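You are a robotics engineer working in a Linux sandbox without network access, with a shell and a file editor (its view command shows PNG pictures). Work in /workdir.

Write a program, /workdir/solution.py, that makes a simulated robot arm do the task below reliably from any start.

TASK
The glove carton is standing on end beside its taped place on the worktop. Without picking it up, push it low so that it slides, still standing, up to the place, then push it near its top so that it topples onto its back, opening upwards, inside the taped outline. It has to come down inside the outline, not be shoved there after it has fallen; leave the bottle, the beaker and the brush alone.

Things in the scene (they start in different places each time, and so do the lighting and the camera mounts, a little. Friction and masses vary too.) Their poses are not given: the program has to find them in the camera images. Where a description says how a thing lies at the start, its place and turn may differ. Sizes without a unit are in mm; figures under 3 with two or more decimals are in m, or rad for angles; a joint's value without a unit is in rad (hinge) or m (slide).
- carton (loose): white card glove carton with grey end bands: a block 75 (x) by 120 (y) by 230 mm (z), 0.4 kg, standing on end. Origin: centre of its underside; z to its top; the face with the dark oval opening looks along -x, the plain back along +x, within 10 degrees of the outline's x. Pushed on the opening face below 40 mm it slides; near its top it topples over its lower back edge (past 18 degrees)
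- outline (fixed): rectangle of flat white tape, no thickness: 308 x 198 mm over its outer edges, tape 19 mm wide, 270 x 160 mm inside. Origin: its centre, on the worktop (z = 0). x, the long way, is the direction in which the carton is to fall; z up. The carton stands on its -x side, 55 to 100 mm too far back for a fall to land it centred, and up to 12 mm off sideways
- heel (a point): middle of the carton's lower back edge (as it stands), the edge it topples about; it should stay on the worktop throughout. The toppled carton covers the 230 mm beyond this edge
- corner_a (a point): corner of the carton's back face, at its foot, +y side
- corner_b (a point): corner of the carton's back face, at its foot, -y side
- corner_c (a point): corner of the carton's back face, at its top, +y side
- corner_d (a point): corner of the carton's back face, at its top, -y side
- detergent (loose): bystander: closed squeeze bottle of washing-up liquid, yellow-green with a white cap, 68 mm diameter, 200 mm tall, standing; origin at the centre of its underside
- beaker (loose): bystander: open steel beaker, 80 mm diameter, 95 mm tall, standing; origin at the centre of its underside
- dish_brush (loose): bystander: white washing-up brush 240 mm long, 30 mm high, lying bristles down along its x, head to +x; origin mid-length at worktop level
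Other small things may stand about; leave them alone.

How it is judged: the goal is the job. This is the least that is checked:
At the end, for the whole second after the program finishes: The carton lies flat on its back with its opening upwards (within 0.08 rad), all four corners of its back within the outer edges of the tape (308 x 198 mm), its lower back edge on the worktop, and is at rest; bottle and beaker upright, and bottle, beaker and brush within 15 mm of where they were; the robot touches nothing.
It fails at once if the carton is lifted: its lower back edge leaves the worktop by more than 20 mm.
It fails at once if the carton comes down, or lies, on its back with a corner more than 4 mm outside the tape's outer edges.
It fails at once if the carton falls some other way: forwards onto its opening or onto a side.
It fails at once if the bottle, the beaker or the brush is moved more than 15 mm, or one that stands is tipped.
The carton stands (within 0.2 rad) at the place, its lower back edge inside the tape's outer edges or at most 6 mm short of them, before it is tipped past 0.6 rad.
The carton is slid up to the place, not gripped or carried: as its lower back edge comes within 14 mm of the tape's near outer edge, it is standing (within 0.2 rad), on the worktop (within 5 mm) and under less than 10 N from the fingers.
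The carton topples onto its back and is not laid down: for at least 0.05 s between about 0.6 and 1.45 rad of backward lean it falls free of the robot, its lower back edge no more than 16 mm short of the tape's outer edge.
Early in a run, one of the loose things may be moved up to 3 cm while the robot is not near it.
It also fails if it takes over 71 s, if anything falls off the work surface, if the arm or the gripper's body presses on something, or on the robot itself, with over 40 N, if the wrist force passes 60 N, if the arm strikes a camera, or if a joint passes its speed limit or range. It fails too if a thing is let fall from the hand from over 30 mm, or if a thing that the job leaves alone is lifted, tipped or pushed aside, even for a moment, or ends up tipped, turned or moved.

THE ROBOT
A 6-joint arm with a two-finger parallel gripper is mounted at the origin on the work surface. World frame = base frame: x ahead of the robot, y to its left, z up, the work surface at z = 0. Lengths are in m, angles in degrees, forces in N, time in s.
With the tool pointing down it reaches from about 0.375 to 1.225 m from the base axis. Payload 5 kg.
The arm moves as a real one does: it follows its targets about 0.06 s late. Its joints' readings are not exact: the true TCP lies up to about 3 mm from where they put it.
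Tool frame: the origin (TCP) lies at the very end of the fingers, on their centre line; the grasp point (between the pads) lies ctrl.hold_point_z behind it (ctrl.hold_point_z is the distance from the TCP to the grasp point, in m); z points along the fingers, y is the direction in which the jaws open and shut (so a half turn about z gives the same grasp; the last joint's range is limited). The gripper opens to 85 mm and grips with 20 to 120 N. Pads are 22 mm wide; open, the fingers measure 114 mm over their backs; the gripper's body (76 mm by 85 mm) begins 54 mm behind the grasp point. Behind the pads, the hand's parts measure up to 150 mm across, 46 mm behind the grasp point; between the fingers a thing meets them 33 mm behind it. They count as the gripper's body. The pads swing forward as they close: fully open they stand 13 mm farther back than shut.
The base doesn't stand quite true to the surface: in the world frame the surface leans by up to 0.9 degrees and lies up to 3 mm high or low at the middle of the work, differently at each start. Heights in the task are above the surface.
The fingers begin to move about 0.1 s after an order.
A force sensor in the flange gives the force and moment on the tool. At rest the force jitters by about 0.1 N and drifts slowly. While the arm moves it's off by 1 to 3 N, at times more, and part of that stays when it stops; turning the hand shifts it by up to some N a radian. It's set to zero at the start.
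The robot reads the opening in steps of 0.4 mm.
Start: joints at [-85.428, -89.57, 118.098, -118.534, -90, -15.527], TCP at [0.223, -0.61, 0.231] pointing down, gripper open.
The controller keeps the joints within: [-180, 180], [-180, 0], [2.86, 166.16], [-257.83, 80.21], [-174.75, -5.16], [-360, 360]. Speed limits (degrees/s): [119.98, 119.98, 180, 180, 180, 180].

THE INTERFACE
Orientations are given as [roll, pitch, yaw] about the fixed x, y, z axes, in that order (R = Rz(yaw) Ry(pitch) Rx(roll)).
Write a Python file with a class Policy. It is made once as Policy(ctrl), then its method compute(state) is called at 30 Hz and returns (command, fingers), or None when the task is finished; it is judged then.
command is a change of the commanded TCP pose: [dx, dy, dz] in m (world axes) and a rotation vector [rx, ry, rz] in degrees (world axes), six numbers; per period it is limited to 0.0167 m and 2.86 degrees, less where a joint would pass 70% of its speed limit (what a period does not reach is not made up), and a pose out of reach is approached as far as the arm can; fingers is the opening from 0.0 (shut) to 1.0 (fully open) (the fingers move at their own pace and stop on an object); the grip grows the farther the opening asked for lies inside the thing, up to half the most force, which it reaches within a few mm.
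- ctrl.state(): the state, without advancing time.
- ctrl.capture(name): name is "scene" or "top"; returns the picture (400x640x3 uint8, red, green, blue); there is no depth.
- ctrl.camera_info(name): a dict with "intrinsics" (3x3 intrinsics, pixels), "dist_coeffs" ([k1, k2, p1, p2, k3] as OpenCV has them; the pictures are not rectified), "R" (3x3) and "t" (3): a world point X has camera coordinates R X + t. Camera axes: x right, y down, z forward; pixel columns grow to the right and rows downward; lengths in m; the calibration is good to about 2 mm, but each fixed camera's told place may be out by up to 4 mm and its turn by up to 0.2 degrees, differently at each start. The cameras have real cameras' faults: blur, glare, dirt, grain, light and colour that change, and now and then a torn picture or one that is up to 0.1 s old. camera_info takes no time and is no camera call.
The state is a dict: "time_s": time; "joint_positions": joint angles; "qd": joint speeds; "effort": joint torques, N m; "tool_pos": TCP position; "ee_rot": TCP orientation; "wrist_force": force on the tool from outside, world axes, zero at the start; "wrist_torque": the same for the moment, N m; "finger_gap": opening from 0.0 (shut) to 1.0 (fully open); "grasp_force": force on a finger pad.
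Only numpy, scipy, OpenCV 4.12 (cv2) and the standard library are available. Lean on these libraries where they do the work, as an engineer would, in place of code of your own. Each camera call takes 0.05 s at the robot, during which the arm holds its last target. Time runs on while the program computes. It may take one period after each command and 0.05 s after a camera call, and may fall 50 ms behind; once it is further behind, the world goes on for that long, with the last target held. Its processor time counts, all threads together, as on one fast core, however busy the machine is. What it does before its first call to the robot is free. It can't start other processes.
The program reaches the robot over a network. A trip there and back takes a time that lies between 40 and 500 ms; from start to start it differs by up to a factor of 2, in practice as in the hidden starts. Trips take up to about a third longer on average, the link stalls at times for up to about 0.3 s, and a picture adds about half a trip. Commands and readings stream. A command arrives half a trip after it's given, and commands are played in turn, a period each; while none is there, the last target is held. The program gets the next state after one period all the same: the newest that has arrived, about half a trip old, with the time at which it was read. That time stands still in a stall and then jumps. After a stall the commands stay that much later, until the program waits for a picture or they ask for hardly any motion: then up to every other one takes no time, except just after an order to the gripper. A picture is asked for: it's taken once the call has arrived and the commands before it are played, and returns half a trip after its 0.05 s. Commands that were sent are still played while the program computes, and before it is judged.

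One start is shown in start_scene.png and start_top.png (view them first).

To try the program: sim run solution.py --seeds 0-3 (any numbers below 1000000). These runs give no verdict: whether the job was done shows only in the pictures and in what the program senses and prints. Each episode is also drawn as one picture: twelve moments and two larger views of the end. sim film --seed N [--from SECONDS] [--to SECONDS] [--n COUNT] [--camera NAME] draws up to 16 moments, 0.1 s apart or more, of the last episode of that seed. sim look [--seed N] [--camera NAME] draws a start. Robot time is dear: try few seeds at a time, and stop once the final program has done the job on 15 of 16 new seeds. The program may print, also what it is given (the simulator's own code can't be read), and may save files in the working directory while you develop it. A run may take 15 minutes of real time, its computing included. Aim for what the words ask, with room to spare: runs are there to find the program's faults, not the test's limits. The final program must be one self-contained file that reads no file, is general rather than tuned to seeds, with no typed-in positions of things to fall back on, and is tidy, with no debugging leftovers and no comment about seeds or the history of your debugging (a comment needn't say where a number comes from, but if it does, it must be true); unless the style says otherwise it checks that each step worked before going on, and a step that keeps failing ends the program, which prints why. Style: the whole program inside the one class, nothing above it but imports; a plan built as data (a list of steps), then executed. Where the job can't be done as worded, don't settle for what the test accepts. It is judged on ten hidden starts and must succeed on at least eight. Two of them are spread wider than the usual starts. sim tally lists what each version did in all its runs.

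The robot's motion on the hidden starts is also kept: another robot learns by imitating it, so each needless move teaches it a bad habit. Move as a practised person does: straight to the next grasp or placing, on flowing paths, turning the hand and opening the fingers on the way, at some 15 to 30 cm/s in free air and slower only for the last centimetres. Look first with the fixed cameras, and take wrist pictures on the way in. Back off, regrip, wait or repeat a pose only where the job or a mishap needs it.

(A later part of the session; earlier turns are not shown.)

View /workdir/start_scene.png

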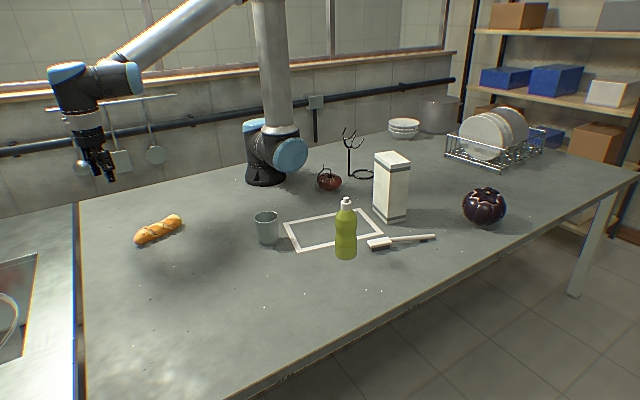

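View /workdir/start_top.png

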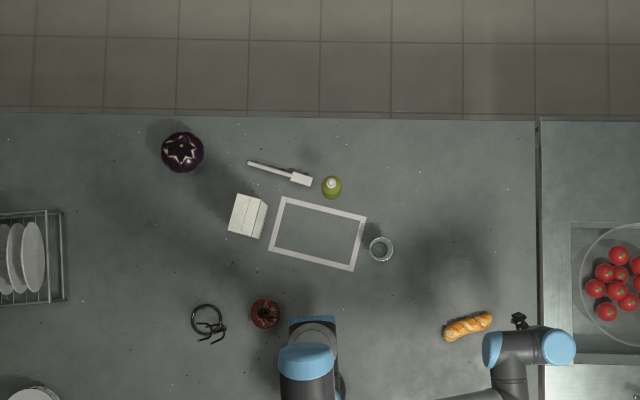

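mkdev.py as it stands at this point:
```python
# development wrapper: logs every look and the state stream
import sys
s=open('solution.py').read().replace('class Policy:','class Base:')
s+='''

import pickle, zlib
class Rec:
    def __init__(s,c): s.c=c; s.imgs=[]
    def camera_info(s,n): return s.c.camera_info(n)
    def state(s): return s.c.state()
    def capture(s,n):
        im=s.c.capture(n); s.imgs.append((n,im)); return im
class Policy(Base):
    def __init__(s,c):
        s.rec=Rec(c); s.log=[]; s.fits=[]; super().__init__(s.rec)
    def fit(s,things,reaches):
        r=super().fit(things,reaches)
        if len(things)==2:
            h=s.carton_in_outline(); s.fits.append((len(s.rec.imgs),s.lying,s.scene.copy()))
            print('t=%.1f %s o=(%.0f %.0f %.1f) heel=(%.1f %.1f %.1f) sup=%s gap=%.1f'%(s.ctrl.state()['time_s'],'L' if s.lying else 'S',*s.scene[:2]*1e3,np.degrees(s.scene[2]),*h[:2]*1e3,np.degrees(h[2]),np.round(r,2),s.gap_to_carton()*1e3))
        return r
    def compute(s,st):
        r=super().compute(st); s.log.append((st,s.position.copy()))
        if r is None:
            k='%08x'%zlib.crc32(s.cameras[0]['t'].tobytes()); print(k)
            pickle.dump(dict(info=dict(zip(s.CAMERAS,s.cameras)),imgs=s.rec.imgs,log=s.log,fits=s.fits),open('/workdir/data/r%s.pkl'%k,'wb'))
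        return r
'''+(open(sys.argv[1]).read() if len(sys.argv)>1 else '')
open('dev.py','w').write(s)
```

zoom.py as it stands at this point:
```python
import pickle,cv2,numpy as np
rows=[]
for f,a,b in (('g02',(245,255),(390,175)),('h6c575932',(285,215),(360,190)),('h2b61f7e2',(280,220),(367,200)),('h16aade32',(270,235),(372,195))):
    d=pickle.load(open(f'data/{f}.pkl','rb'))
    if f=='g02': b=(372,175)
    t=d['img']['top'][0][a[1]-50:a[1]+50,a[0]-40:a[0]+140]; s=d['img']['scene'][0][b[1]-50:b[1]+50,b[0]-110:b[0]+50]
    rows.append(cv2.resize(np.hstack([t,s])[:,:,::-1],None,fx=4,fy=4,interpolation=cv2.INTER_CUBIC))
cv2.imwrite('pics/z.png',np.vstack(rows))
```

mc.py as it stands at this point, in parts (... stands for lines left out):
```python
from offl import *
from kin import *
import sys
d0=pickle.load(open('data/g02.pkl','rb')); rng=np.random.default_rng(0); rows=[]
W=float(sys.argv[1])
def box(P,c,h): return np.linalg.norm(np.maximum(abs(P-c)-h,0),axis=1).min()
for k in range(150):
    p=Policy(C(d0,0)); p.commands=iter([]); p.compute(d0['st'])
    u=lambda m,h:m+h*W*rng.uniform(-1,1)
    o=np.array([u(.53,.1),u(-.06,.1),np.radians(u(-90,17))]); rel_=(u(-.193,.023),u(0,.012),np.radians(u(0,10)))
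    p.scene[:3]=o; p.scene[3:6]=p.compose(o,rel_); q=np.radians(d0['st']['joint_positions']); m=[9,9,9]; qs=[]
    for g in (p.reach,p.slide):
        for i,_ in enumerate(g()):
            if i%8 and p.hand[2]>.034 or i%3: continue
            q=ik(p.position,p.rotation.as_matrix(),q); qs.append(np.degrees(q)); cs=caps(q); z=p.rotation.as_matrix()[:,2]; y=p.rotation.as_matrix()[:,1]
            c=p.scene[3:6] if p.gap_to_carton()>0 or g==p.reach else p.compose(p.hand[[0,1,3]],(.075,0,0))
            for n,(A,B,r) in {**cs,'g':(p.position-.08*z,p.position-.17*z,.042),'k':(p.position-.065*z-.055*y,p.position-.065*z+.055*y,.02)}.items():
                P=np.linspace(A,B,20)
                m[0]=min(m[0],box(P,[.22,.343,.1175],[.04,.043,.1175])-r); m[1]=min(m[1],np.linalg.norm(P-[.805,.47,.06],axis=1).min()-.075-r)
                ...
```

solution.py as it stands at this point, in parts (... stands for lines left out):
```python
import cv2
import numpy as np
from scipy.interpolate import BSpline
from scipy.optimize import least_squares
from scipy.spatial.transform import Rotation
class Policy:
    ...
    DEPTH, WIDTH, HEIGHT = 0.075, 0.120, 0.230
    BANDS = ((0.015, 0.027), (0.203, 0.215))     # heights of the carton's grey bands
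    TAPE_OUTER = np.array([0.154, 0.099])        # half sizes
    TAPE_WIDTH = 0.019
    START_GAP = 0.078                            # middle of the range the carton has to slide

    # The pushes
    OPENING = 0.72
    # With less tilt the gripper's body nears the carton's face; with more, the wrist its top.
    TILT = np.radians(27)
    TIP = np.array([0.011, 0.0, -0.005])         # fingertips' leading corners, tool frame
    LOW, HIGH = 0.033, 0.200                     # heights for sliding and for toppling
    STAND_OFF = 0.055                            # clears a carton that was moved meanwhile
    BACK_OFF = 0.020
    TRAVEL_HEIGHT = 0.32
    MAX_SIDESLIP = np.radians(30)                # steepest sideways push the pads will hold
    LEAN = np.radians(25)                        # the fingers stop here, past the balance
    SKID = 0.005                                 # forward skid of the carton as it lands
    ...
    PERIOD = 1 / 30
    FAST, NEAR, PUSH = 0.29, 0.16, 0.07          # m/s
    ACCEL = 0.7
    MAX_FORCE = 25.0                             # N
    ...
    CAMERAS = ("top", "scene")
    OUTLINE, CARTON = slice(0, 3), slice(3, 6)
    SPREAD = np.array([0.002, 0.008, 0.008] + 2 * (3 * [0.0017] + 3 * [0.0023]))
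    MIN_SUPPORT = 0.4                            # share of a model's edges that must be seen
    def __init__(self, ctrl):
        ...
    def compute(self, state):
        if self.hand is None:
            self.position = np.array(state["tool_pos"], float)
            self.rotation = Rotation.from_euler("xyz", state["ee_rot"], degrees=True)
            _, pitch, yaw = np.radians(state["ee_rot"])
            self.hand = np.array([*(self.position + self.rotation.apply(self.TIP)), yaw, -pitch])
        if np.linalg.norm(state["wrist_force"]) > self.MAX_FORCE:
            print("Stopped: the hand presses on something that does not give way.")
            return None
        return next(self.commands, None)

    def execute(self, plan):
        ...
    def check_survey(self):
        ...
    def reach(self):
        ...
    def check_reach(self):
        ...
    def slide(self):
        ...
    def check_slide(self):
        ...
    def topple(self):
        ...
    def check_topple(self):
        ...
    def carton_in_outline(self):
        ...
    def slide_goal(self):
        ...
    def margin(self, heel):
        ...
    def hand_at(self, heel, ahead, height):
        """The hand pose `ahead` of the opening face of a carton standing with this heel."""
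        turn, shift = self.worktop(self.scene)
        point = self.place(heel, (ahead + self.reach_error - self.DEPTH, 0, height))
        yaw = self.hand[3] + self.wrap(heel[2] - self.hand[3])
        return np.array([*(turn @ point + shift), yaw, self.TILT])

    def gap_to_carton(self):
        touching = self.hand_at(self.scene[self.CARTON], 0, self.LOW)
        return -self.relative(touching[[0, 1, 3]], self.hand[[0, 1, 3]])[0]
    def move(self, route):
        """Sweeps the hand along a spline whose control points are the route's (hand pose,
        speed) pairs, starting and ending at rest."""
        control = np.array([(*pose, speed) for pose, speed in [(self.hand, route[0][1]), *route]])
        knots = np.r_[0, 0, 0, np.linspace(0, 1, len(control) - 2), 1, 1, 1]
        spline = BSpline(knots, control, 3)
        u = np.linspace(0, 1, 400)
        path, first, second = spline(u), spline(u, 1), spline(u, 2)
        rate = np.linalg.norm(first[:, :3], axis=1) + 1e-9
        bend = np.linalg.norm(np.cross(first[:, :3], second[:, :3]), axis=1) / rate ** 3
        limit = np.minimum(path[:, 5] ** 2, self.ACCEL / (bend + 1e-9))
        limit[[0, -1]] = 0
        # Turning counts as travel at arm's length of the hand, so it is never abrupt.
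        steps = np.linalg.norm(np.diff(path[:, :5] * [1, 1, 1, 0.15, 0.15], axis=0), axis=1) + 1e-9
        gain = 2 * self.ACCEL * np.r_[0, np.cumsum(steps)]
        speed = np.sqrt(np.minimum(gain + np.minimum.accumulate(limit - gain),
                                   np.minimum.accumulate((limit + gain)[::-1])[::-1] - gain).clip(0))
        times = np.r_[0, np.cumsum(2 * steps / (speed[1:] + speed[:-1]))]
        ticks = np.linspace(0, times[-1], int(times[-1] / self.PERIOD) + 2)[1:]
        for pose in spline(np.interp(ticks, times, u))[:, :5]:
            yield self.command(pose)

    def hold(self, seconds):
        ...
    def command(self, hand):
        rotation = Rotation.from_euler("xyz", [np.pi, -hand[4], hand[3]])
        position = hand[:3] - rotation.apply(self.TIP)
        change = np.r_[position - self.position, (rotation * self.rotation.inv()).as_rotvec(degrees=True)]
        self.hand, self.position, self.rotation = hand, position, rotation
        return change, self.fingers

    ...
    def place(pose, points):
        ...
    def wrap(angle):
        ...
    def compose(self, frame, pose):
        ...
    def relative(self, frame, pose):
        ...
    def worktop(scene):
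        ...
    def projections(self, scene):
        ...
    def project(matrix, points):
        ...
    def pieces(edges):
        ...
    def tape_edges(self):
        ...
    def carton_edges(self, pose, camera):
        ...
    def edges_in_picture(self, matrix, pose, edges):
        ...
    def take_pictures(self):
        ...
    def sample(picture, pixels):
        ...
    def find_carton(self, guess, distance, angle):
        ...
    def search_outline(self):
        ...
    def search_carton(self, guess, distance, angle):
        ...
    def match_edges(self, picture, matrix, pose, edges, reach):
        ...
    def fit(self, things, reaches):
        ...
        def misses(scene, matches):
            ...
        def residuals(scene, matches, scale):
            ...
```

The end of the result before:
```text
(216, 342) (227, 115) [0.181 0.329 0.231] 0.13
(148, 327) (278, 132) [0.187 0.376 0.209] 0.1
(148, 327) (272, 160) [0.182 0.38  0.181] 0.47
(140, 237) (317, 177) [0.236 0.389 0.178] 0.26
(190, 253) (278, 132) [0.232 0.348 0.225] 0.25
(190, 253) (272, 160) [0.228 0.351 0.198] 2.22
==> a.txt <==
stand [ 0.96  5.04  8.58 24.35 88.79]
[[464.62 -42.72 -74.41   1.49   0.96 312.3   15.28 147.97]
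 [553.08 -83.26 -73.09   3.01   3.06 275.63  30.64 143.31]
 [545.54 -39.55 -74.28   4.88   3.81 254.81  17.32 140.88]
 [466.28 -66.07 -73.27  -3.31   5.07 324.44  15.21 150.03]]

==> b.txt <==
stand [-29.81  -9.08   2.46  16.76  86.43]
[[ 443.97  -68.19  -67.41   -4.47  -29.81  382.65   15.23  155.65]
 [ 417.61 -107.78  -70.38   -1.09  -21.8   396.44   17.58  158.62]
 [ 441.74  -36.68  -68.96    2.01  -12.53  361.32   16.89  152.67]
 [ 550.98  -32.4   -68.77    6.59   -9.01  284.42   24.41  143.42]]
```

```bash
cd /workdir; mkdir -p looks; time (for s in $(seq 16 63); do sim look --seed $s --camera top >/dev/null; mv pics/look_$s.png looks/; done); python3 - <<'E'
import cv2,numpy as np
ims=[]
for s in range(16,64):
    im=cv2.imread(f'looks/look_{s}.png'); im=cv2.resize(im,(640,400))[90:370,130:480]; im=cv2.resize(im,(250,200),interpolation=cv2.INTER_AREA); cv2.putText(im,str(s),(200,18),0,.6,(0,0,255),2); ims.append(im)
cv2.imwrite('pics/z.png',np.vstack([np.hstack(ims[i:i+8]) for i in range(0,48,8)]))
E
```

View /workdir/pics/z.png

```text
mv: cannot stat 'pics/look_16.png': No such file or directory
mv: cannot stat 'pics/look_17.png': No such file or directory
mv: cannot stat 'pics/look_18.png': No such file or directory
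mv: cannot stat 'pics/look_19.png': No such file or directory
mv: cannot stat 'pics/look_20.png': No such file or directory
mv: cannot stat 'pics/look_21.png': No such file or directory
mv: cannot stat 'pics/look_22.png': No such file or directory
mv: cannot stat 'pics/look_23.png': No such file or directory
mv: cannot stat 'pics/look_24.png': No such file or directory
mv: cannot stat 'pics/look_25.png': No such file or directory
mv: cannot stat 'pics/look_26.png': No such file or directory
mv: cannot stat 'pics/look_27.png': No such file or directory
mv: cannot stat 'pics/look_28.png': No such file or directory
mv: cannot stat 'pics/look_29.png': No such file or directory
mv: cannot stat 'pics/look_30.png': No such file or directory
mv: cannot stat 'pics/look_31.png': No such file or directory
mv: cannot stat 'pics/look_32.png': No such file or directory
mv: cannot stat 'pics/look_33.png': No such file or directory
mv: cannot stat 'pics/look_34.png': No such file or directory
mv: cannot stat 'pics/look_35.png': No such file or directory
mv: cannot stat 'pics/look_36.png': No such file or directory
mv: cannot stat 'pics/look_37.png': No such file or directory
mv: cannot stat 'pics/look_38.png': No such file or directory
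mv: cannot stat 'pics/look_39.png': No such file or directory
mv: cannot stat 'pics/look_40.png': No such file or directory
mv: cannot stat 'pics/look_41.png': No such file or directory
mv: cannot stat 'pics/look_42.png': No such file or directory
mv: cannot stat 'pics/look_43.png': No such file or directory
mv: cannot stat 'pics/look_44.png': No such file or directory
mv: cannot stat 'pics/look_45.png': No such file or directory
mv: cannot stat 'pics/look_46.png': No such file or directory
mv: cannot stat 'pics/look_47.png': No such file or directory
mv: cannot stat 'pics/look_48.png': No such file or directory
mv: cannot stat 'pics/look_49.png': No such file or directory
mv: cannot stat 'pics/look_50.png': No such file or directory
mv: cannot stat 'pics/look_51.png': No such file or directory
mv: cannot stat 'pics/look_52.png': No such file or directory
mv: cannot stat 'pics/look_53.png': No such file or directory
mv: cannot stat 'pics/look_54.png': No such file or directory
mv: cannot stat 'pics/look_55.png': No such file or directory
mv: cannot stat 'pics/look_56.png': No such file or directory
mv: cannot stat 'pics/look_57.png': No such file or directory
mv: cannot stat 'pics/look_58.png': No such file or directory
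mv: cannot stat 'pics/look_59.png': No such file or directory
mv: cannot stat 'pics/look_60.png': No such file or directory
mv: cannot stat 'pics/look_61.png': No such file or directory
mv: cannot stat 'pics/look_62.png': No such file or directory
mv: cannot stat 'pics/look_63.png': No such file or directory

real	5m12.774s
user	0m2.267s
sys	0m0.713s
[ WARN:0@0.017] global loadsave.cpp:275 findDecoder imread_('looks/look_16.png'): can't open/read file: check file path/integrity
Traceback (most recent call last):
  File "<stdin>", line 4, in <module>
cv2.error: OpenCV(4.12.0) /io/opencv/modules/imgproc/src/resize.cpp:4208: error: (-215:Assertion failed) !ssize.empty() in function 'resize'
```

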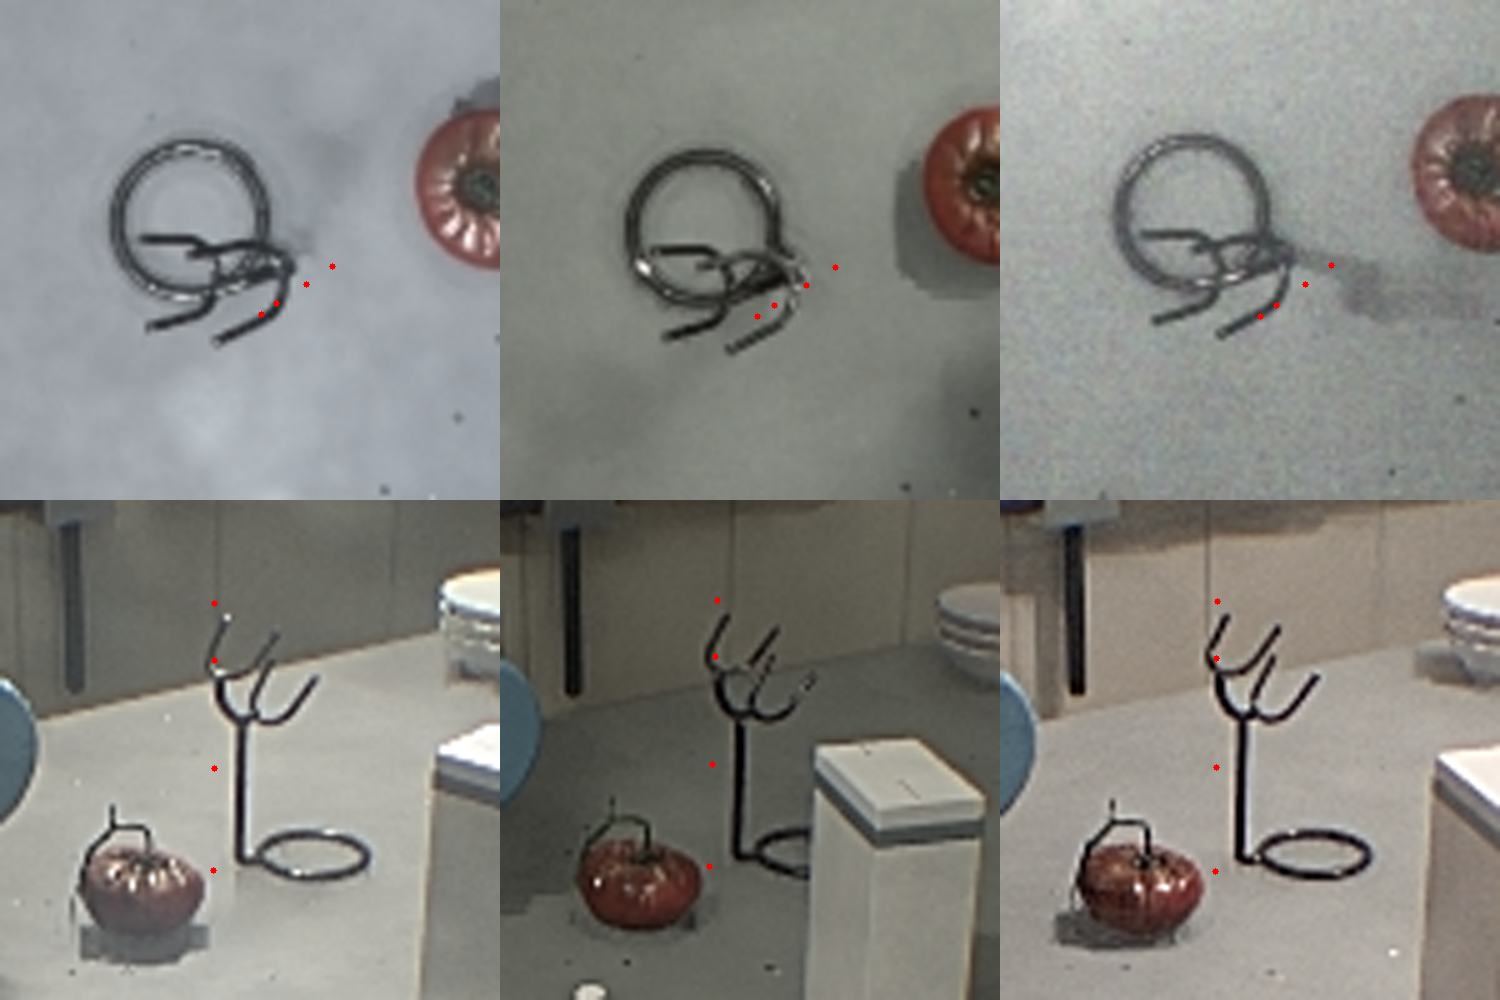

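```bash
cd /workdir; ls -tr pics | tr '\n' ' '; python3 - <<'E'
import cv2,numpy as np,glob,os
fs=sorted(glob.glob('pics/look*'),key=os.path.getmtime)[-48:]
ims=[]
for s,f in zip(range(16,64),fs):
    im=cv2.imread(f); im=cv2.resize(im,(640,400))[90:370,130:480]; im=cv2.resize(im,(250,200),interpolation=cv2.INTER_AREA); cv2.putText(im,str(s),(200,18),0,.6,(0,0,255),2); ims.append(im)
cv2.imwrite('pics/z.png',np.vstack([np.hstack(ims[i:i+8]) for i in range(0,48,8)]))
E
```

View /workdir/pics/z.png

```text
look_1.png look_2.png m_top.png m_scene.png fit.png film_17_2.png part_0_2.png z.png look_3.png look_4.png look_5.png look_6.png look_7.png look_8.png look_9.png look_10.png look_11.png look_12.png look_13.png look_14.png look_15.png look_16.png look_17.png look_18.png look_19.png look_20.png look_21.png look_22.png look_23.png look_24.png look_25.png look_26.png look_27.png look_28.png look_29.png look_30.png look_31.png look_32.png look_33.png look_34.png look_35.png look_36.png look_37.png look_38.png look_39.png look_40.png look_41.png look_42.png look_43.png look_44.png look_45.png look_46.png look_47.png look_48.png look_49.png look_50.png
```

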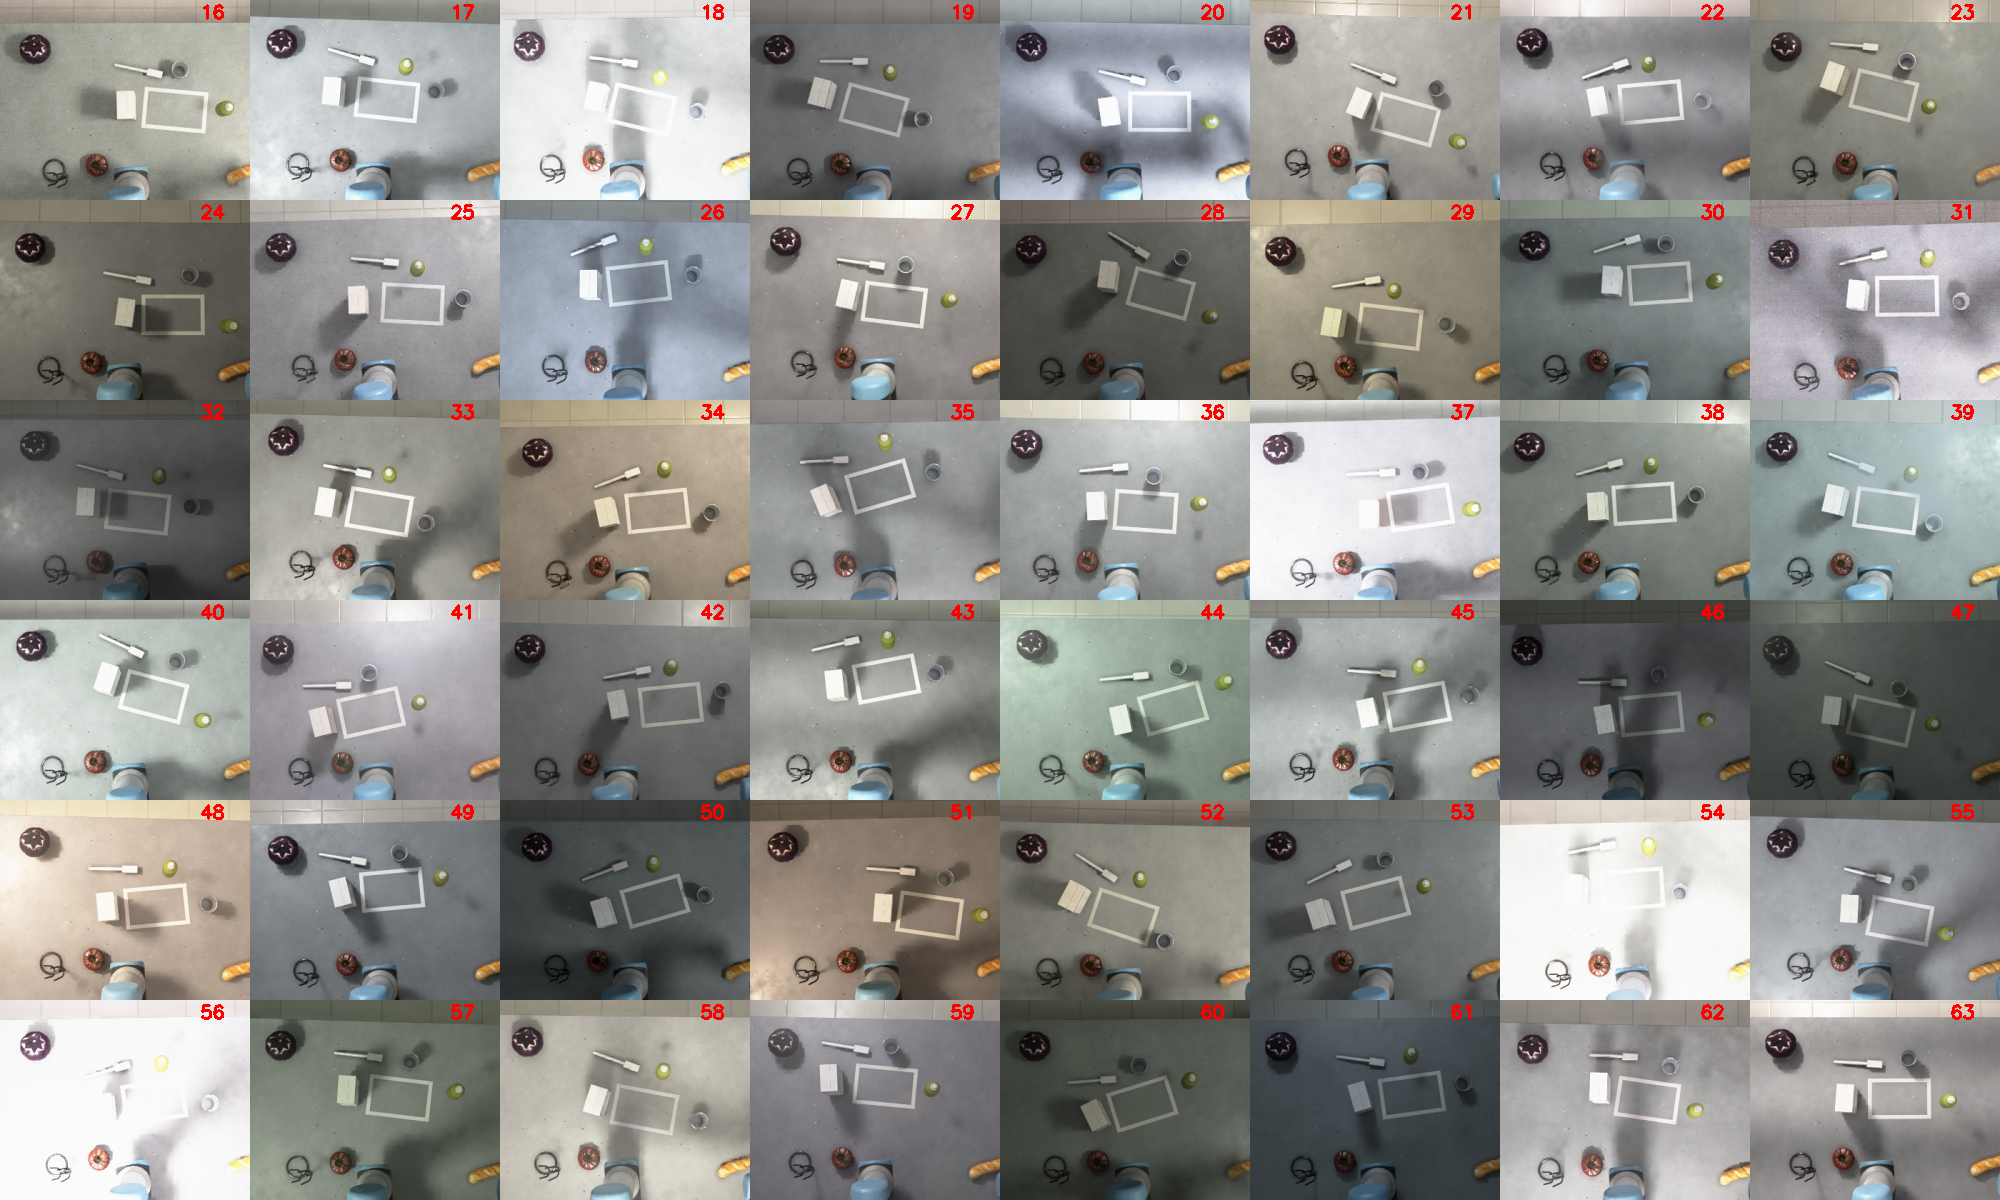

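```bash
cd /workdir; python3 - <<'E'
s=open('solution.py').read()
s=s.replace("""    TIP = np""","""    MAX_ROLL = np.radians(9)
    TIP = np""")
s=s.replace('''        yaw = self.hand[3] + self.wrap(heel[2] - self.hand[3])
        return np.array([*(turn @ point + shift), yaw, self.TILT])''','''        yaw = self.hand[3] + self.wrap(heel[2] - self.hand[3])
        # The more a push heads away from the base, the lower the wrist's housing hangs;
        # rolling the hand outwards keeps it above the carton and whatever stands about.
        outward = np.cos(yaw - np.arctan2(heel[1], heel[0]))
        roll = np.clip(self.G * (outward + self.O), 0, self.MAX_ROLL)
        return np.array([*(turn @ point + shift), yaw, self.TILT, roll])''')
s=s.replace("yaw, -pitch])","yaw, -pitch, 0])").replace("path[:, 5] ** 2","path[:, 6] ** 2").replace("path[:, :5] * [1, 1, 1, 0.15, 0.15]","path[:, :6] * np.repeat([1, 0.15], 3)").replace("u))[:, :5]","u))[:, :6]")
s=s.replace('''Rotation.from_euler("xyz", [np.pi, -hand[4], hand[3]])''','''Rotation.from_euler("ZXY", [hand[3], hand[5] + np.pi, hand[4]])''')
open('solution.py','w').write(s)
m=open('mc.py').read()
m=m.replace("W=float(sys.argv[1])","W=float(sys.argv[1]);Policy.G=float(sys.argv[2]);Policy.O=float(sys.argv[3])\nST=np.vstack([np.linspace([.205,.335,.15],t,6) for t in ([.181,.329,.231],[.187,.376,.209],[.236,.389,.178],[.232,.348,.225],[.205,.335,0])])")
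m=m.replace("box(P,[.22,.343,.1175],[.04,.043,.1175])-r","np.linalg.norm(P[:,None]-ST,axis=2).min()-r").replace("u(-90,17)","-90+17*W*rng.uniform(-.3,1)").replace("[:4]","[:2]").replace("range(150)","range(100)")
open('mc.py','w').write(m)
from scipy.spatial.transform import Rotation as Ro
import numpy as np
print(np.allclose(Ro.from_euler("ZXY",[-80,188,27],degrees=True).as_matrix(),(Ro.from_euler('xz',[8,-80],degrees=True)*Ro.from_euler('xy',[180,-27],degrees=True)).as_matrix()))
E
export OMP_NUM_THREADS=1; i=0; for a in "0 0" ".6 .15" ".6 .22" "1 .18"; do i=$((i+1)); (echo $a; python3 mc.py 1.35 $a) > o$i.txt & done; wait; cat o?.txt | grep -v '^$'
```

```text
True
0 0
stand [ 7.69  8.88 18.48 33.38 94.9 ]
[[550.98 -32.4  -68.17   6.59   7.69 287.77  25.38 143.81]
 [441.74 -36.68 -68.29   2.01   8.63 365.06  17.35 153.08]]
aubergine [ 15.97  60.25  90.31 140.8  235.93]
[[645.4   66.34 -96.45  12.34 140.85  15.97  16.18 132.72]
 [663.39  15.92 -82.4  -11.16 140.83  36.52  15.18 132.51]]
carton [15.15 15.18 15.18 15.19 15.2 ]
[[ 485.75 -154.42  -83.45  -12.1   115.14  297.25   15.15  146.63]
 [ 629.48 -109.68  -81.73   -9.52  140.55  163.77   15.18  132.57]]
elbow max 162.34557738798532
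.6 .15
stand [-16.39  -6.19   8.58  31.61  80.41]
[[550.98 -32.4  -68.17   6.59 -16.39 296.54  40.82 148.07]
 [441.74 -36.68 -68.29   2.01 -12.97 372.57  26.46 157.41]]
aubergine [ 15.97  60.25  90.31 141.56 237.09]
[[645.4   66.34 -96.45  12.34 140.85  15.97  16.18 132.72]
 [663.39  15.92 -82.4  -11.16 140.83  36.52  15.01 132.51]]
carton [13.41 13.61 13.88 14.74 15.1 ]
[[ 398.27  -64.59  -91.43   12.44   25.95  326.08   13.41  147.31]
 [ 477.76 -132.53  -77.47   -6.19   47.8   303.79   13.48  154.41]]
elbow max 166.96838051044364
.6 .22
stand [-16.74  -6.61   2.08  30.23  74.31]
[[441.74 -36.68 -68.29   2.01 -16.74 373.74  28.7  157.41]
 [550.98 -32.4  -68.17   6.59 -16.39 296.54  40.82 148.07]]
aubergine [ 15.97  60.25  92.35 142.25 237.09]
[[645.4   66.34 -96.45  12.34 140.85  15.97  16.18 132.72]
 [663.39  15.92 -82.4  -11.16 140.83  36.52  14.41 132.51]]
carton [12.11 12.6  12.8  13.64 14.3 ]
[[420.04 -38.74 -91.    13.19  16.11 306.91  12.11 144.76]
 [492.46 -39.23 -81.14   4.75  21.19 261.16  12.53 144.77]]
elbow max 166.96838051044364
1 .18
stand [-16.74  -6.89   0.34  29.29  74.04]
[[441.74 -36.68 -68.29   2.01 -16.74 373.74  28.7  157.41]
 [550.98 -32.4  -68.17   6.59 -16.39 296.54  40.82 148.07]]
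aubergine [ 15.97  60.25  91.55 142.25 237.09]
[[645.4   66.34 -96.45  12.34 140.85  15.97  16.18 132.72]
 [663.39  15.92 -82.4  -11.16 140.83  36.52  14.55 132.51]]
carton [11.84 12.55 12.8  14.08 14.63]
[[420.04 -38.74 -91.    13.19  14.74 307.43  11.84 144.95]
 [492.46 -39.23 -81.14   4.75  19.11 261.71  12.4  145.59]]
elbow max 166.96838051044364
```

```bash
cd /workdir; sed -i 's/hand\[5\] + np.pi/np.pi - hand[5]/' solution.py; export OMP_NUM_THREADS=1; i=0; for a in ".5 .35" ".6 .15" ".6 .25" ".4 .5"; do i=$((i+1)); (echo $a; python3 mc.py 1.35 $a) > o$i.txt & done; wait; cat o?.txt | grep -v '^$'
```

```text
.5 .35
stand [  9.44  27.02  32.63  56.12 122.27]
[[413.2   13.78 -72.38  -6.02   9.44 352.8   20.93 144.62]
 [441.74 -36.68 -68.29   2.01  25.13 357.82  17.27 148.65]]
aubergine [ 12.9   60.25  85.53 132.7  230.8 ]
[[645.4   66.34 -96.45  12.34 140.74  12.9   21.61 132.33]
 [663.39  15.92 -82.4  -11.16 140.83  36.52  20.46 132.51]]
carton [17.27 17.27 17.27 17.33 20.04]
[[ 598.32  -76.41  -79.33   -5.94  137.44  158.2    17.27  134.07]
 [ 436.12 -141.19  -83.99    7.56   60.92  355.04   17.27  146.54]]
elbow max 157.85314798598344
.6 .15
stand [  8.88  20.3   24.43  40.79 101.55]
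[[413.2   13.78 -72.38  -6.02   8.88 353.58  15.66 146.79]
 [444.39  65.02 -72.99   2.78  18.75 310.19  15.3  141.74]]
aubergine [ 15.97  60.25  90.31 140.34 234.04]
[[645.4   66.34 -96.45  12.34 140.85  15.97  16.18 132.72]
 [663.39  15.92 -82.4  -11.16 140.83  36.52  15.37 132.51]]
carton [15.18 15.18 15.19 15.31 15.85]
[[625.05  26.98 -85.21   4.88 137.55  82.36  15.18 134.34]
 [595.98  35.01 -92.74  13.01 137.34  90.73  15.18 134.44]]
elbow max 157.85314798598344
.6 .25
stand [  8.88  25.1   27.01  47.07 114.41]
[[413.2   13.78 -72.38  -6.02   8.88 353.58  18.88 145.15]
 [435.17  67.61 -70.33  -7.23  23.47 320.85  18.44 141.5 ]]
aubergine [ 15.24  60.25  87.47 135.27 233.4 ]
[[645.4   66.34 -96.45  12.34 140.92  15.24  17.13 132.63]
 [663.39  15.92 -82.4  -11.16 140.83  36.52  17.45 132.51]]
carton [17.13 17.27 17.27 17.28 17.88]
[[645.4   66.34 -96.45  12.34 140.92  15.24  17.13 132.63]
 [611.51  54.35 -88.95  11.64 136.38  92.14  17.24 134.69]]
elbow max 157.85314798598344
.4 .5
stand [ 11.85  27.02  36.34  59.96 130.88]
[[413.2   13.78 -72.38  -6.02  11.85 350.05  20.93 144.62]
 [441.74 -36.68 -68.29   2.01  25.13 357.82  17.27 148.65]]
aubergine [ 10.72  58.67  83.7  129.5  229.67]
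[[645.4   66.34 -96.45  12.34 140.58  10.72  25.75 132.03]
 [663.39  15.92 -82.4  -11.16 140.68  34.53  21.84 132.14]]
carton [17.27 17.27 17.27 17.33 20.04]
[[ 598.32  -76.41  -79.33   -5.94  137.79  156.69   17.27  133.79]
 [ 436.12 -141.19  -83.99    7.56   60.92  355.04   17.27  146.54]]
elbow max 157.85314798598344
```

```bash
cd /workdir; sed -i 's/self.G \* (outward + self.O)/0.5 * outward + 0.15/; s/MAX_ROLL = np.radians(9)/MAX_ROLL = np.radians(8)/; s/0.033, 0.200/0.032, 0.200/' solution.py; python3 mkdev.py; sim run dev.py --seeds 41,53,11,9 2>&1 || true
```

```text
seed 41: ran (13.17 s, 0.05 s of it while the program computed)
  peaks (forces smoothed over 0.04 s; joint_speed as a share of its limit): {'wrist_N': 1.76, 'joint_speed': 0.54}
  printed:
    t=0.5 S o=(492 48 -78.8) heel=(-177.2 -2.2 1.7) sup=[1. 1.] gap=-844.9
    t=5.9 S o=(492 48 -78.8) heel=(-177.2 -2.1 1.5) sup=[1.   0.94] gap=54.9
    t=7.9 S o=(493 47 -78.8) heel=(-126.3 0.2 0.1) sup=[0.84 0.94] gap=-5.8
    t=11.8 L o=(492 48 -78.8) heel=(-120.9 -0.3 0.7) sup=[1.   0.94] gap=-24.1
    The carton lies on its back, 32 mm inside the tape's outer edge.
    4907b307
seed 53: ran (13.49 s, 0.27 s of it while the program computed)
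  peaks (forces smoothed over 0.04 s; joint_speed as a share of its limit): {'wrist_N': 5.34, 'joint_speed': 0.51}
  printed:
    t=0.6 S o=(534 31 -75.0) heel=(-210.4 7.2 3.8) sup=[1. 1.] gap=-802.3
    t=6.0 S o=(535 31 -75.0) heel=(-210.3 7.4 3.7) sup=[1.   0.94] gap=55.4
    t=8.4 S o=(534 31 -74.9) heel=(-123.5 2.0 0.9) sup=[0.91 0.94] gap=-3.6
    t=12.2 L o=(535 32 -75.0) heel=(-118.1 1.2 1.2) sup=[1.   0.98] gap=-26.2
    The carton lies on its back, 33 mm inside the tape's outer edge.
    44f953fd
seed 11: ran (13.47 s, 0.22 s of it while the program computed)
  peaks (forces smoothed over 0.04 s; joint_speed as a share of its limit): {'wrist_N': 1.46, 'joint_speed': 0.38}
  printed:
    t=0.6 S o=(492 -129 -106.2) heel=(-208.5 6.6 -6.1) sup=[0.93 0.88] gap=-838.4
    t=5.7 S o=(492 -129 -106.1) heel=(-207.7 7.7 -5.6) sup=[0.93 0.9 ] gap=55.8
    t=8.3 S o=(491 -129 -106.1) heel=(-117.3 2.4 0.7) sup=[0.8  0.84] gap=2.8
    t=12.1 L o=(492 -129 -106.0) heel=(-111.6 2.1 0.5) sup=[0.78 0.77] gap=-24.8
    The carton lies on its back, 35 mm inside the tape's outer edge.
    6c575932
seed 9: ran (12.57 s, 0.17 s of it while the program computed)
  peaks (forces smoothed over 0.04 s; joint_speed as a share of its limit): {'wrist_N': 2.55, 'joint_speed': 0.41}
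  printed:
    t=0.5 S o=(615 -99 -80.5) heel=(-183.4 15.7 7.8) sup=[0.96 0.94] gap=-637.0
    t=5.5 S o=(615 -99 -80.5) heel=(-183.2 15.7 7.2) sup=[1.   0.92] gap=54.8
    t=7.5 S o=(615 -99 -80.4) heel=(-125.5 2.2 0.4) sup=[0.84 0.95] gap=-5.1
    t=11.2 L o=(615 -99 -80.4) heel=(-123.5 0.9 0.7) sup=[0.84 0.94] gap=-29.4
    The carton lies on its back, 30 mm inside the tape's outer edge.
    2b61f7e2
seed 9 drawn, picture: /workdir/pics/film_21_9.png
seed 11 drawn, picture: /workdir/pics/film_21_11.png
seed 41 drawn, picture: /workdir/pics/film_21_41.png
seed 53 drawn, picture: /workdir/pics/film_21_53.png
4 run
```

View /workdir/pics/film_21_53.png

```bash
cd /workdir; cat > frc.py <<'E'
import pickle,sys,numpy as np
np.set_printoptions(precision=1,suppress=True,linewidth=200)
r=pickle.load(open(f'data/r{sys.argv[1]}.pkl','rb')); a,b=map(float,sys.argv[2:4])
for st,c in r['log']:
    if a<st['time_s']<b: print('%.2f'%st['time_s'],st['tool_pos']*1e3,c*1e3,st['wrist_force'],'%.2f'%st['finger_gap'])
E
python3 frc.py 44f953fd 5.3 11.5 | awk 'NR%2'
```

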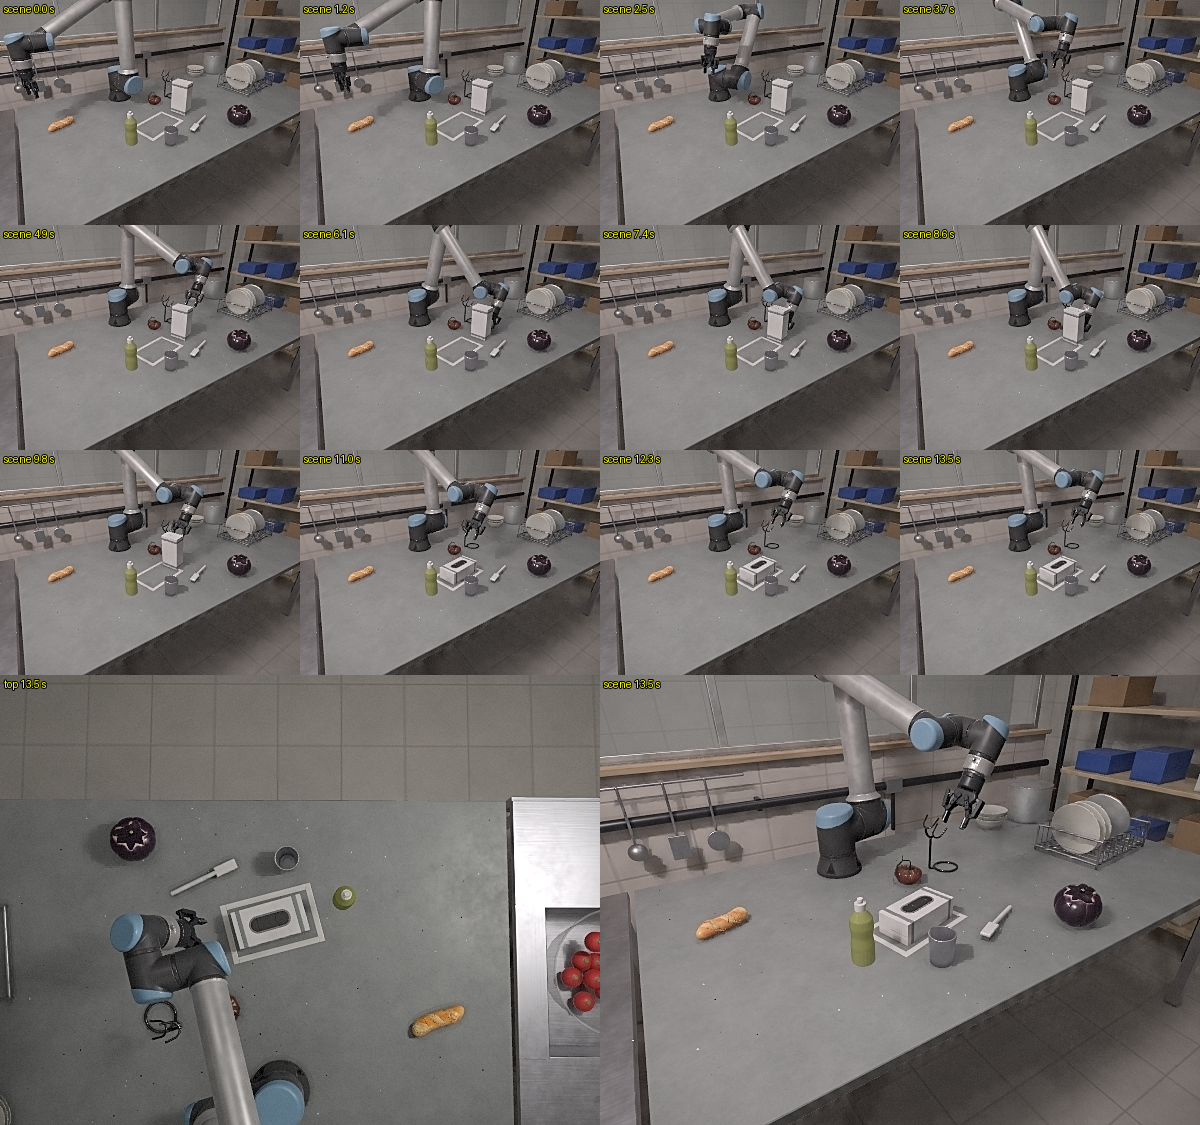

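```text
5.33 [441.1 370.7  89.7] [441.7 367.5  37.5] [ 0.4 -0.4 -1.8] 0.72
5.40 [441.2 369.9  73.8] [441.9 366.9  29.9] [-0.8  0.3 -1.2] 0.72
5.47 [441.4 369.   60.5] [441.9 366.6  26. ] [-0.5  0.5 -0.9] 0.72
5.53 [441.5 368.3  49.5] [441.9 366.5  23.6] [-0.2  0.5 -0.9] 0.72
6.05 [441.9 366.4  23.6] [442.5 365.   23.6] [ 0.4  0.1 -0.9] 0.72
6.12 [441.9 366.5  23.6] [444.1 360.6  23.6] [ 0.2  0.1 -0.9] 0.72
6.18 [442.1 366.   23.6] [446.7 353.3  23.6] [-0.1  0.7 -1. ] 0.72
6.25 [442.9 363.9  23.6] [450.  343.9  23.5] [ 0.   1.1 -0.8] 0.72
6.32 [444.7 358.7  23.6] [453.1 335.2  23.5] [-0.6  1.3 -1.1] 0.72
6.38 [447.6 350.8  23.6] [455.7 327.8  23.5] [-0.2  0.2 -0.6] 0.72
6.44 [450.5 342.7  23.5] [457.6 322.1  23.5] [-0.  -0.2 -1.4] 0.72
6.52 [453.8 333.1  23.5] [459.1 317.4  23.5] [ 0.  -0.9 -1.2] 0.72
6.58 [456.2 326.2  23.5] [460.4 312.9  23.5] [-0.  -0.4 -0.8] 0.72
6.64 [457.9 321.4  23.5] [461.6 308.4  23.5] [-0.1  0.1 -1. ] 0.72
6.72 [459.5 316.1  23.5] [462.7 304.   23.5] [-0.1 -0.2 -1.5] 0.72
6.78 [460.6 312.2  23.5] [463.8 299.5  23.5] [-0.2 -0.2 -1. ] 0.72
6.85 [461.9 307.2  23.5] [464.9 295.   23.5] [-0.1  1.5 -0.9] 0.72
6.92 [463.  302.8  23.5] [466.  290.5  23.5] [-0.4  0.8 -1.2] 0.72
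6.97 [464.  298.8  23.5] [467.  286.   23.5] [-0.3  0.6 -1.4] 0.72
7.05 [465.2 293.8  23.5] [468.1 281.5  23.5] [ 0.2  1.2 -1.3] 0.72
7.12 [466.3 289.3  23.5] [469.2 277.   23.5] [-0.   1.2 -0.9] 0.72
7.17 [467.2 285.4  23.5] [470.2 272.5  23.5] [-0.1  1.2 -1.1] 0.72
7.25 [468.4 280.3  23.5] [471.3 268.   23.5] [-0.3  0.3 -1. ] 0.72
7.32 [469.5 275.8  23.5] [472.4 263.5  23.5] [ 0.1  0.8 -0.9] 0.72
7.38 [470.6 271.3  23.5] [473.5 259.   23.5] [-0.3  1.2 -1.2] 0.72
7.45 [471.6 266.8  23.5] [474.5 254.5  23.5] [-0.4  1.7 -0.7] 0.72
7.52 [472.7 262.3  23.5] [475.6 250.1  23.5] [-0.5  1.1 -0.7] 0.72
7.58 [473.8 257.8  23.5] [476.7 245.6  23.5] [ 0.   0.9 -0.8] 0.72
7.65 [474.9 253.3  23.5] [477.8 241.1  23.5] [-0.2  1.3 -0.5] 0.72
7.72 [475.9 248.9  23.5] [478.8 236.6  23.5] [-0.2  1.5 -0.9] 0.72
7.78 [477.  244.4  23.5] [479.9 232.1  23.5] [ 0.   2.  -0.7] 0.72
7.85 [478.1 239.9  23.5] [480.9 228.   23.5] [-0.1  1.5 -0.5] 0.72
7.92 [479.1 235.4  23.5] [481.2 226.5  23.5] [ 0.3  1.  -0.8] 0.72
7.98 [480.2 230.9  23.5] [481.2 226.5  23.5] [ 0.2  0.8 -0.6] 0.72
8.05 [481.  227.6  23.5] [481.1 227.1  24. ] [ 0.3 -0.1 -0.5] 0.72
8.48 [481.2 226.5  23.5] [480.6 229.1  25.7] [ 0.2  0.6 -1. ] 0.72
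8.55 [481.1 226.7  23.6] [479.5 233.3  30. ] [ 0.2  0.1 -1.3] 0.72
8.62 [480.9 227.5  24.3] [478.3 238.4  37.6] [ 0.6 -0.6 -2.1] 0.72
8.68 [480.1 230.2  26.6] [477.2 242.7  49.2] [ 0.6 -0.8 -2.5] 0.72
8.75 [478.9 234.5  31.7] [476.8 245.2  64.4] [ 0.2  0.  -2.5] 0.72
8.82 [477.7 239.4  40.3] [476.7 246.   82.8] [ 0.2  0.9 -3. ] 0.72
8.88 [476.8 243.2  52.8] [476.9 246.1 102.1] [-0.3  0.6 -2.9] 0.72
8.95 [476.4 245.3  69. ] [477.2 246.  121.3] [-0.1  0.3 -3.7] 0.72
9.02 [476.6 246.   87.8] [477.5 245.5 140.3] [-0.4  0.5 -1.9] 0.72
9.08 [477.  246.1 107.2] [478.1 244.2 157. ] [ 0.2  0.1 -0.9] 0.72
9.15 [477.3 245.9 126.5] [478.9 241.7 170.4] [-0.1 -0.3 -0.7] 0.72
9.22 [477.8 245.2 145.1] [480.2 237.5 180.1] [-0.4  0.7 -0.8] 0.72
9.28 [478.6 243.7 161.1] [482.  231.7 186.5] [ 0.4  1.3 -0.3] 0.72
9.35 [479.6 240.7 173.6] [483.8 225.3 190.4] [-0.4  1.1  0.5] 0.72
9.42 [481.  236.2 182.4] [485.4 220.1 192.8] [-0.6  1.  -0.1] 0.72
9.47 [482.6 230.9 187.5] [486.7 215.5 194.5] [ 0.4  0.  -0.4] 0.72
9.55 [484.5 224.  191.4] [488.  211.1 196. ] [-0.   0.6 -1.7] 0.72
9.62 [485.8 218.9 193.5] [489.2 206.8 197.2] [ 0.4  0.4 -1.3] 0.72
9.68 [486.9 214.9 194.8] [490.5 202.5 198.3] [-0.1  0.4 -1. ] 0.72
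9.75 [488.3 210.  196.4] [491.7 198.1 199.4] [-0.1  0.8 -1.5] 0.72
9.82 [489.6 205.6 197.5] [493.  193.7 200.3] [ 0.1  0.8 -0.8] 0.72
9.88 [490.8 201.3 198.6] [494.3 189.3 201.1] [ 0.4  0.6 -1.3] 0.72
9.95 [492.1 196.9 199.6] [495.5 184.9 201.8] [ 0.   0.6 -1.1] 0.72
10.02 [493.4 192.5 200.5] [496.8 180.5 202.5] [-0.   0.9 -1.1] 0.72
10.08 [494.6 188.1 201.3] [498.1 176.  203. ] [-0.2  0.8 -1. ] 0.72
10.15 [495.9 183.7 202. ] [499.4 171.6 203.4] [ 0.2  0.8 -1.2] 0.72
10.22 [497.2 179.3 202.7] [500.7 167.1 203.8] [-0.2  0.7 -1. ] 0.72
10.28 [498.5 174.8 203.2] [501.9 162.7 204. ] [ 0.1  0.6 -1.6] 0.72
10.35 [499.7 170.4 203.5] [503.2 158.2 204.1] [ 0.1  0.  -0.8] 0.72
10.42 [501.  165.9 203.8] [504.5 153.7 204.2] [ 0.7  0.1 -0.7] 0.72
10.47 [502.1 162.  204. ] [505.8 149.1 204.3] [ 0.   0.6 -0.4] 0.72
10.55 [503.6 157.  204.1] [507.2 144.3 204.5] [ 0.1  0.9 -0.9] 0.72
10.62 [504.9 152.4 204.2] [508.7 139.1 205. ] [ 0.   0.5 -0.7] 0.72
10.68 [506.2 147.8 204.3] [510.2 134.1 206.8] [ 0.2  0.4 -1.1] 0.72
10.75 [507.6 142.9 204.6] [510.8 132.1 210. ] [-0.6  0.7 -1.4] 0.72
10.82 [509.1 137.6 205.4] [510.6 132.8 215.7] [ 0.3 -0.4 -1.5] 0.72
10.88 [510.1 133.8 207.1] [509.6 136.6 223.6] [ 0.2 -0.6 -1.5] 0.72
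10.95 [510.6 132.1 211.3] [508.  142.5 231.9] [ 0.7 -1.  -2.1] 0.72
11.02 [510.1 133.7 217.5] [506.2 149.2 239.7] [ 0.5 -0.8 -1.9] 0.72
11.08 [509.1 138.1 225.6] [504.2 156.3 247.2] [ 0.6 -0.7 -0.9] 0.72
11.14 [507.8 143.4 232.9] [502.2 163.7 254.5] [-0.1 -0.6 -0.6] 0.72
11.22 [505.7 151.1 241.8] [500.1 171.4 261.6] [-0.2 -0.5 -1.4] 0.72
11.28 [503.7 158.3 249.3] [497.9 179.1 268.5] [-0.2  0.  -0.6] 0.72
11.35 [501.6 165.8 256.5] [495.8 186.7 275.1] [-0.2  0.1 -1.1] 0.72
11.42 [499.5 173.5 263.5] [494.3 192.4 279.9] [ 0.  -0.8 -1.5] 0.72
11.44 [498.7 176.4 266.1] [493.5 195.2 282.3] [ 0.4  0.1 -1.1] 0.72
```

```bash
cd /workdir; cat > plot.py <<'E'
import pickle,sys,numpy as np,cv2
rows=[]
for k in sys.argv[1:]:
    r=pickle.load(open(f'data/r{k}.pkl','rb')); t=np.array([s['time_s'] for s,_ in r['log']]); F=np.array([s['wrist_force'] for s,_ in r['log']]); P=np.array([s['tool_pos'] for s,_ in r['log']])
    im=np.full((240,1500,3),255,np.uint8); ok=np.r_[True,np.diff(t)>1e-6]; t,F,P=t[ok],F[ok],P[ok]
    v=np.r_[0,np.linalg.norm(np.diff(P,axis=0),axis=1)/np.diff(t)]
    for x in range(15): cv2.line(im,(x*110,0),(x*110,240),(220,220,220)); cv2.putText(im,str(x),(x*110,235),0,.4,0)
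    for y,c in zip([*F.T*20,v*300],((0,0,255),(0,160,0),(255,0,0),(0,0,0))): cv2.polylines(im,[np.c_[t*110,130-y].astype(np.int32)],False,c,1,cv2.LINE_AA)
    cv2.putText(im,k,(5,15),0,.5,0); rows.append(im)
cv2.imwrite('pics/z.png',np.vstack(rows))
E
python3 plot.py 44f953fd 4907b307 6c575932 2b61f7e2; sim film --seed 53 --from 8.3 --to 11.3 --n 16 --camera scene
```

View /workdir/pics/z.png

```text
picture: /workdir/pics/part_1_53.png
```

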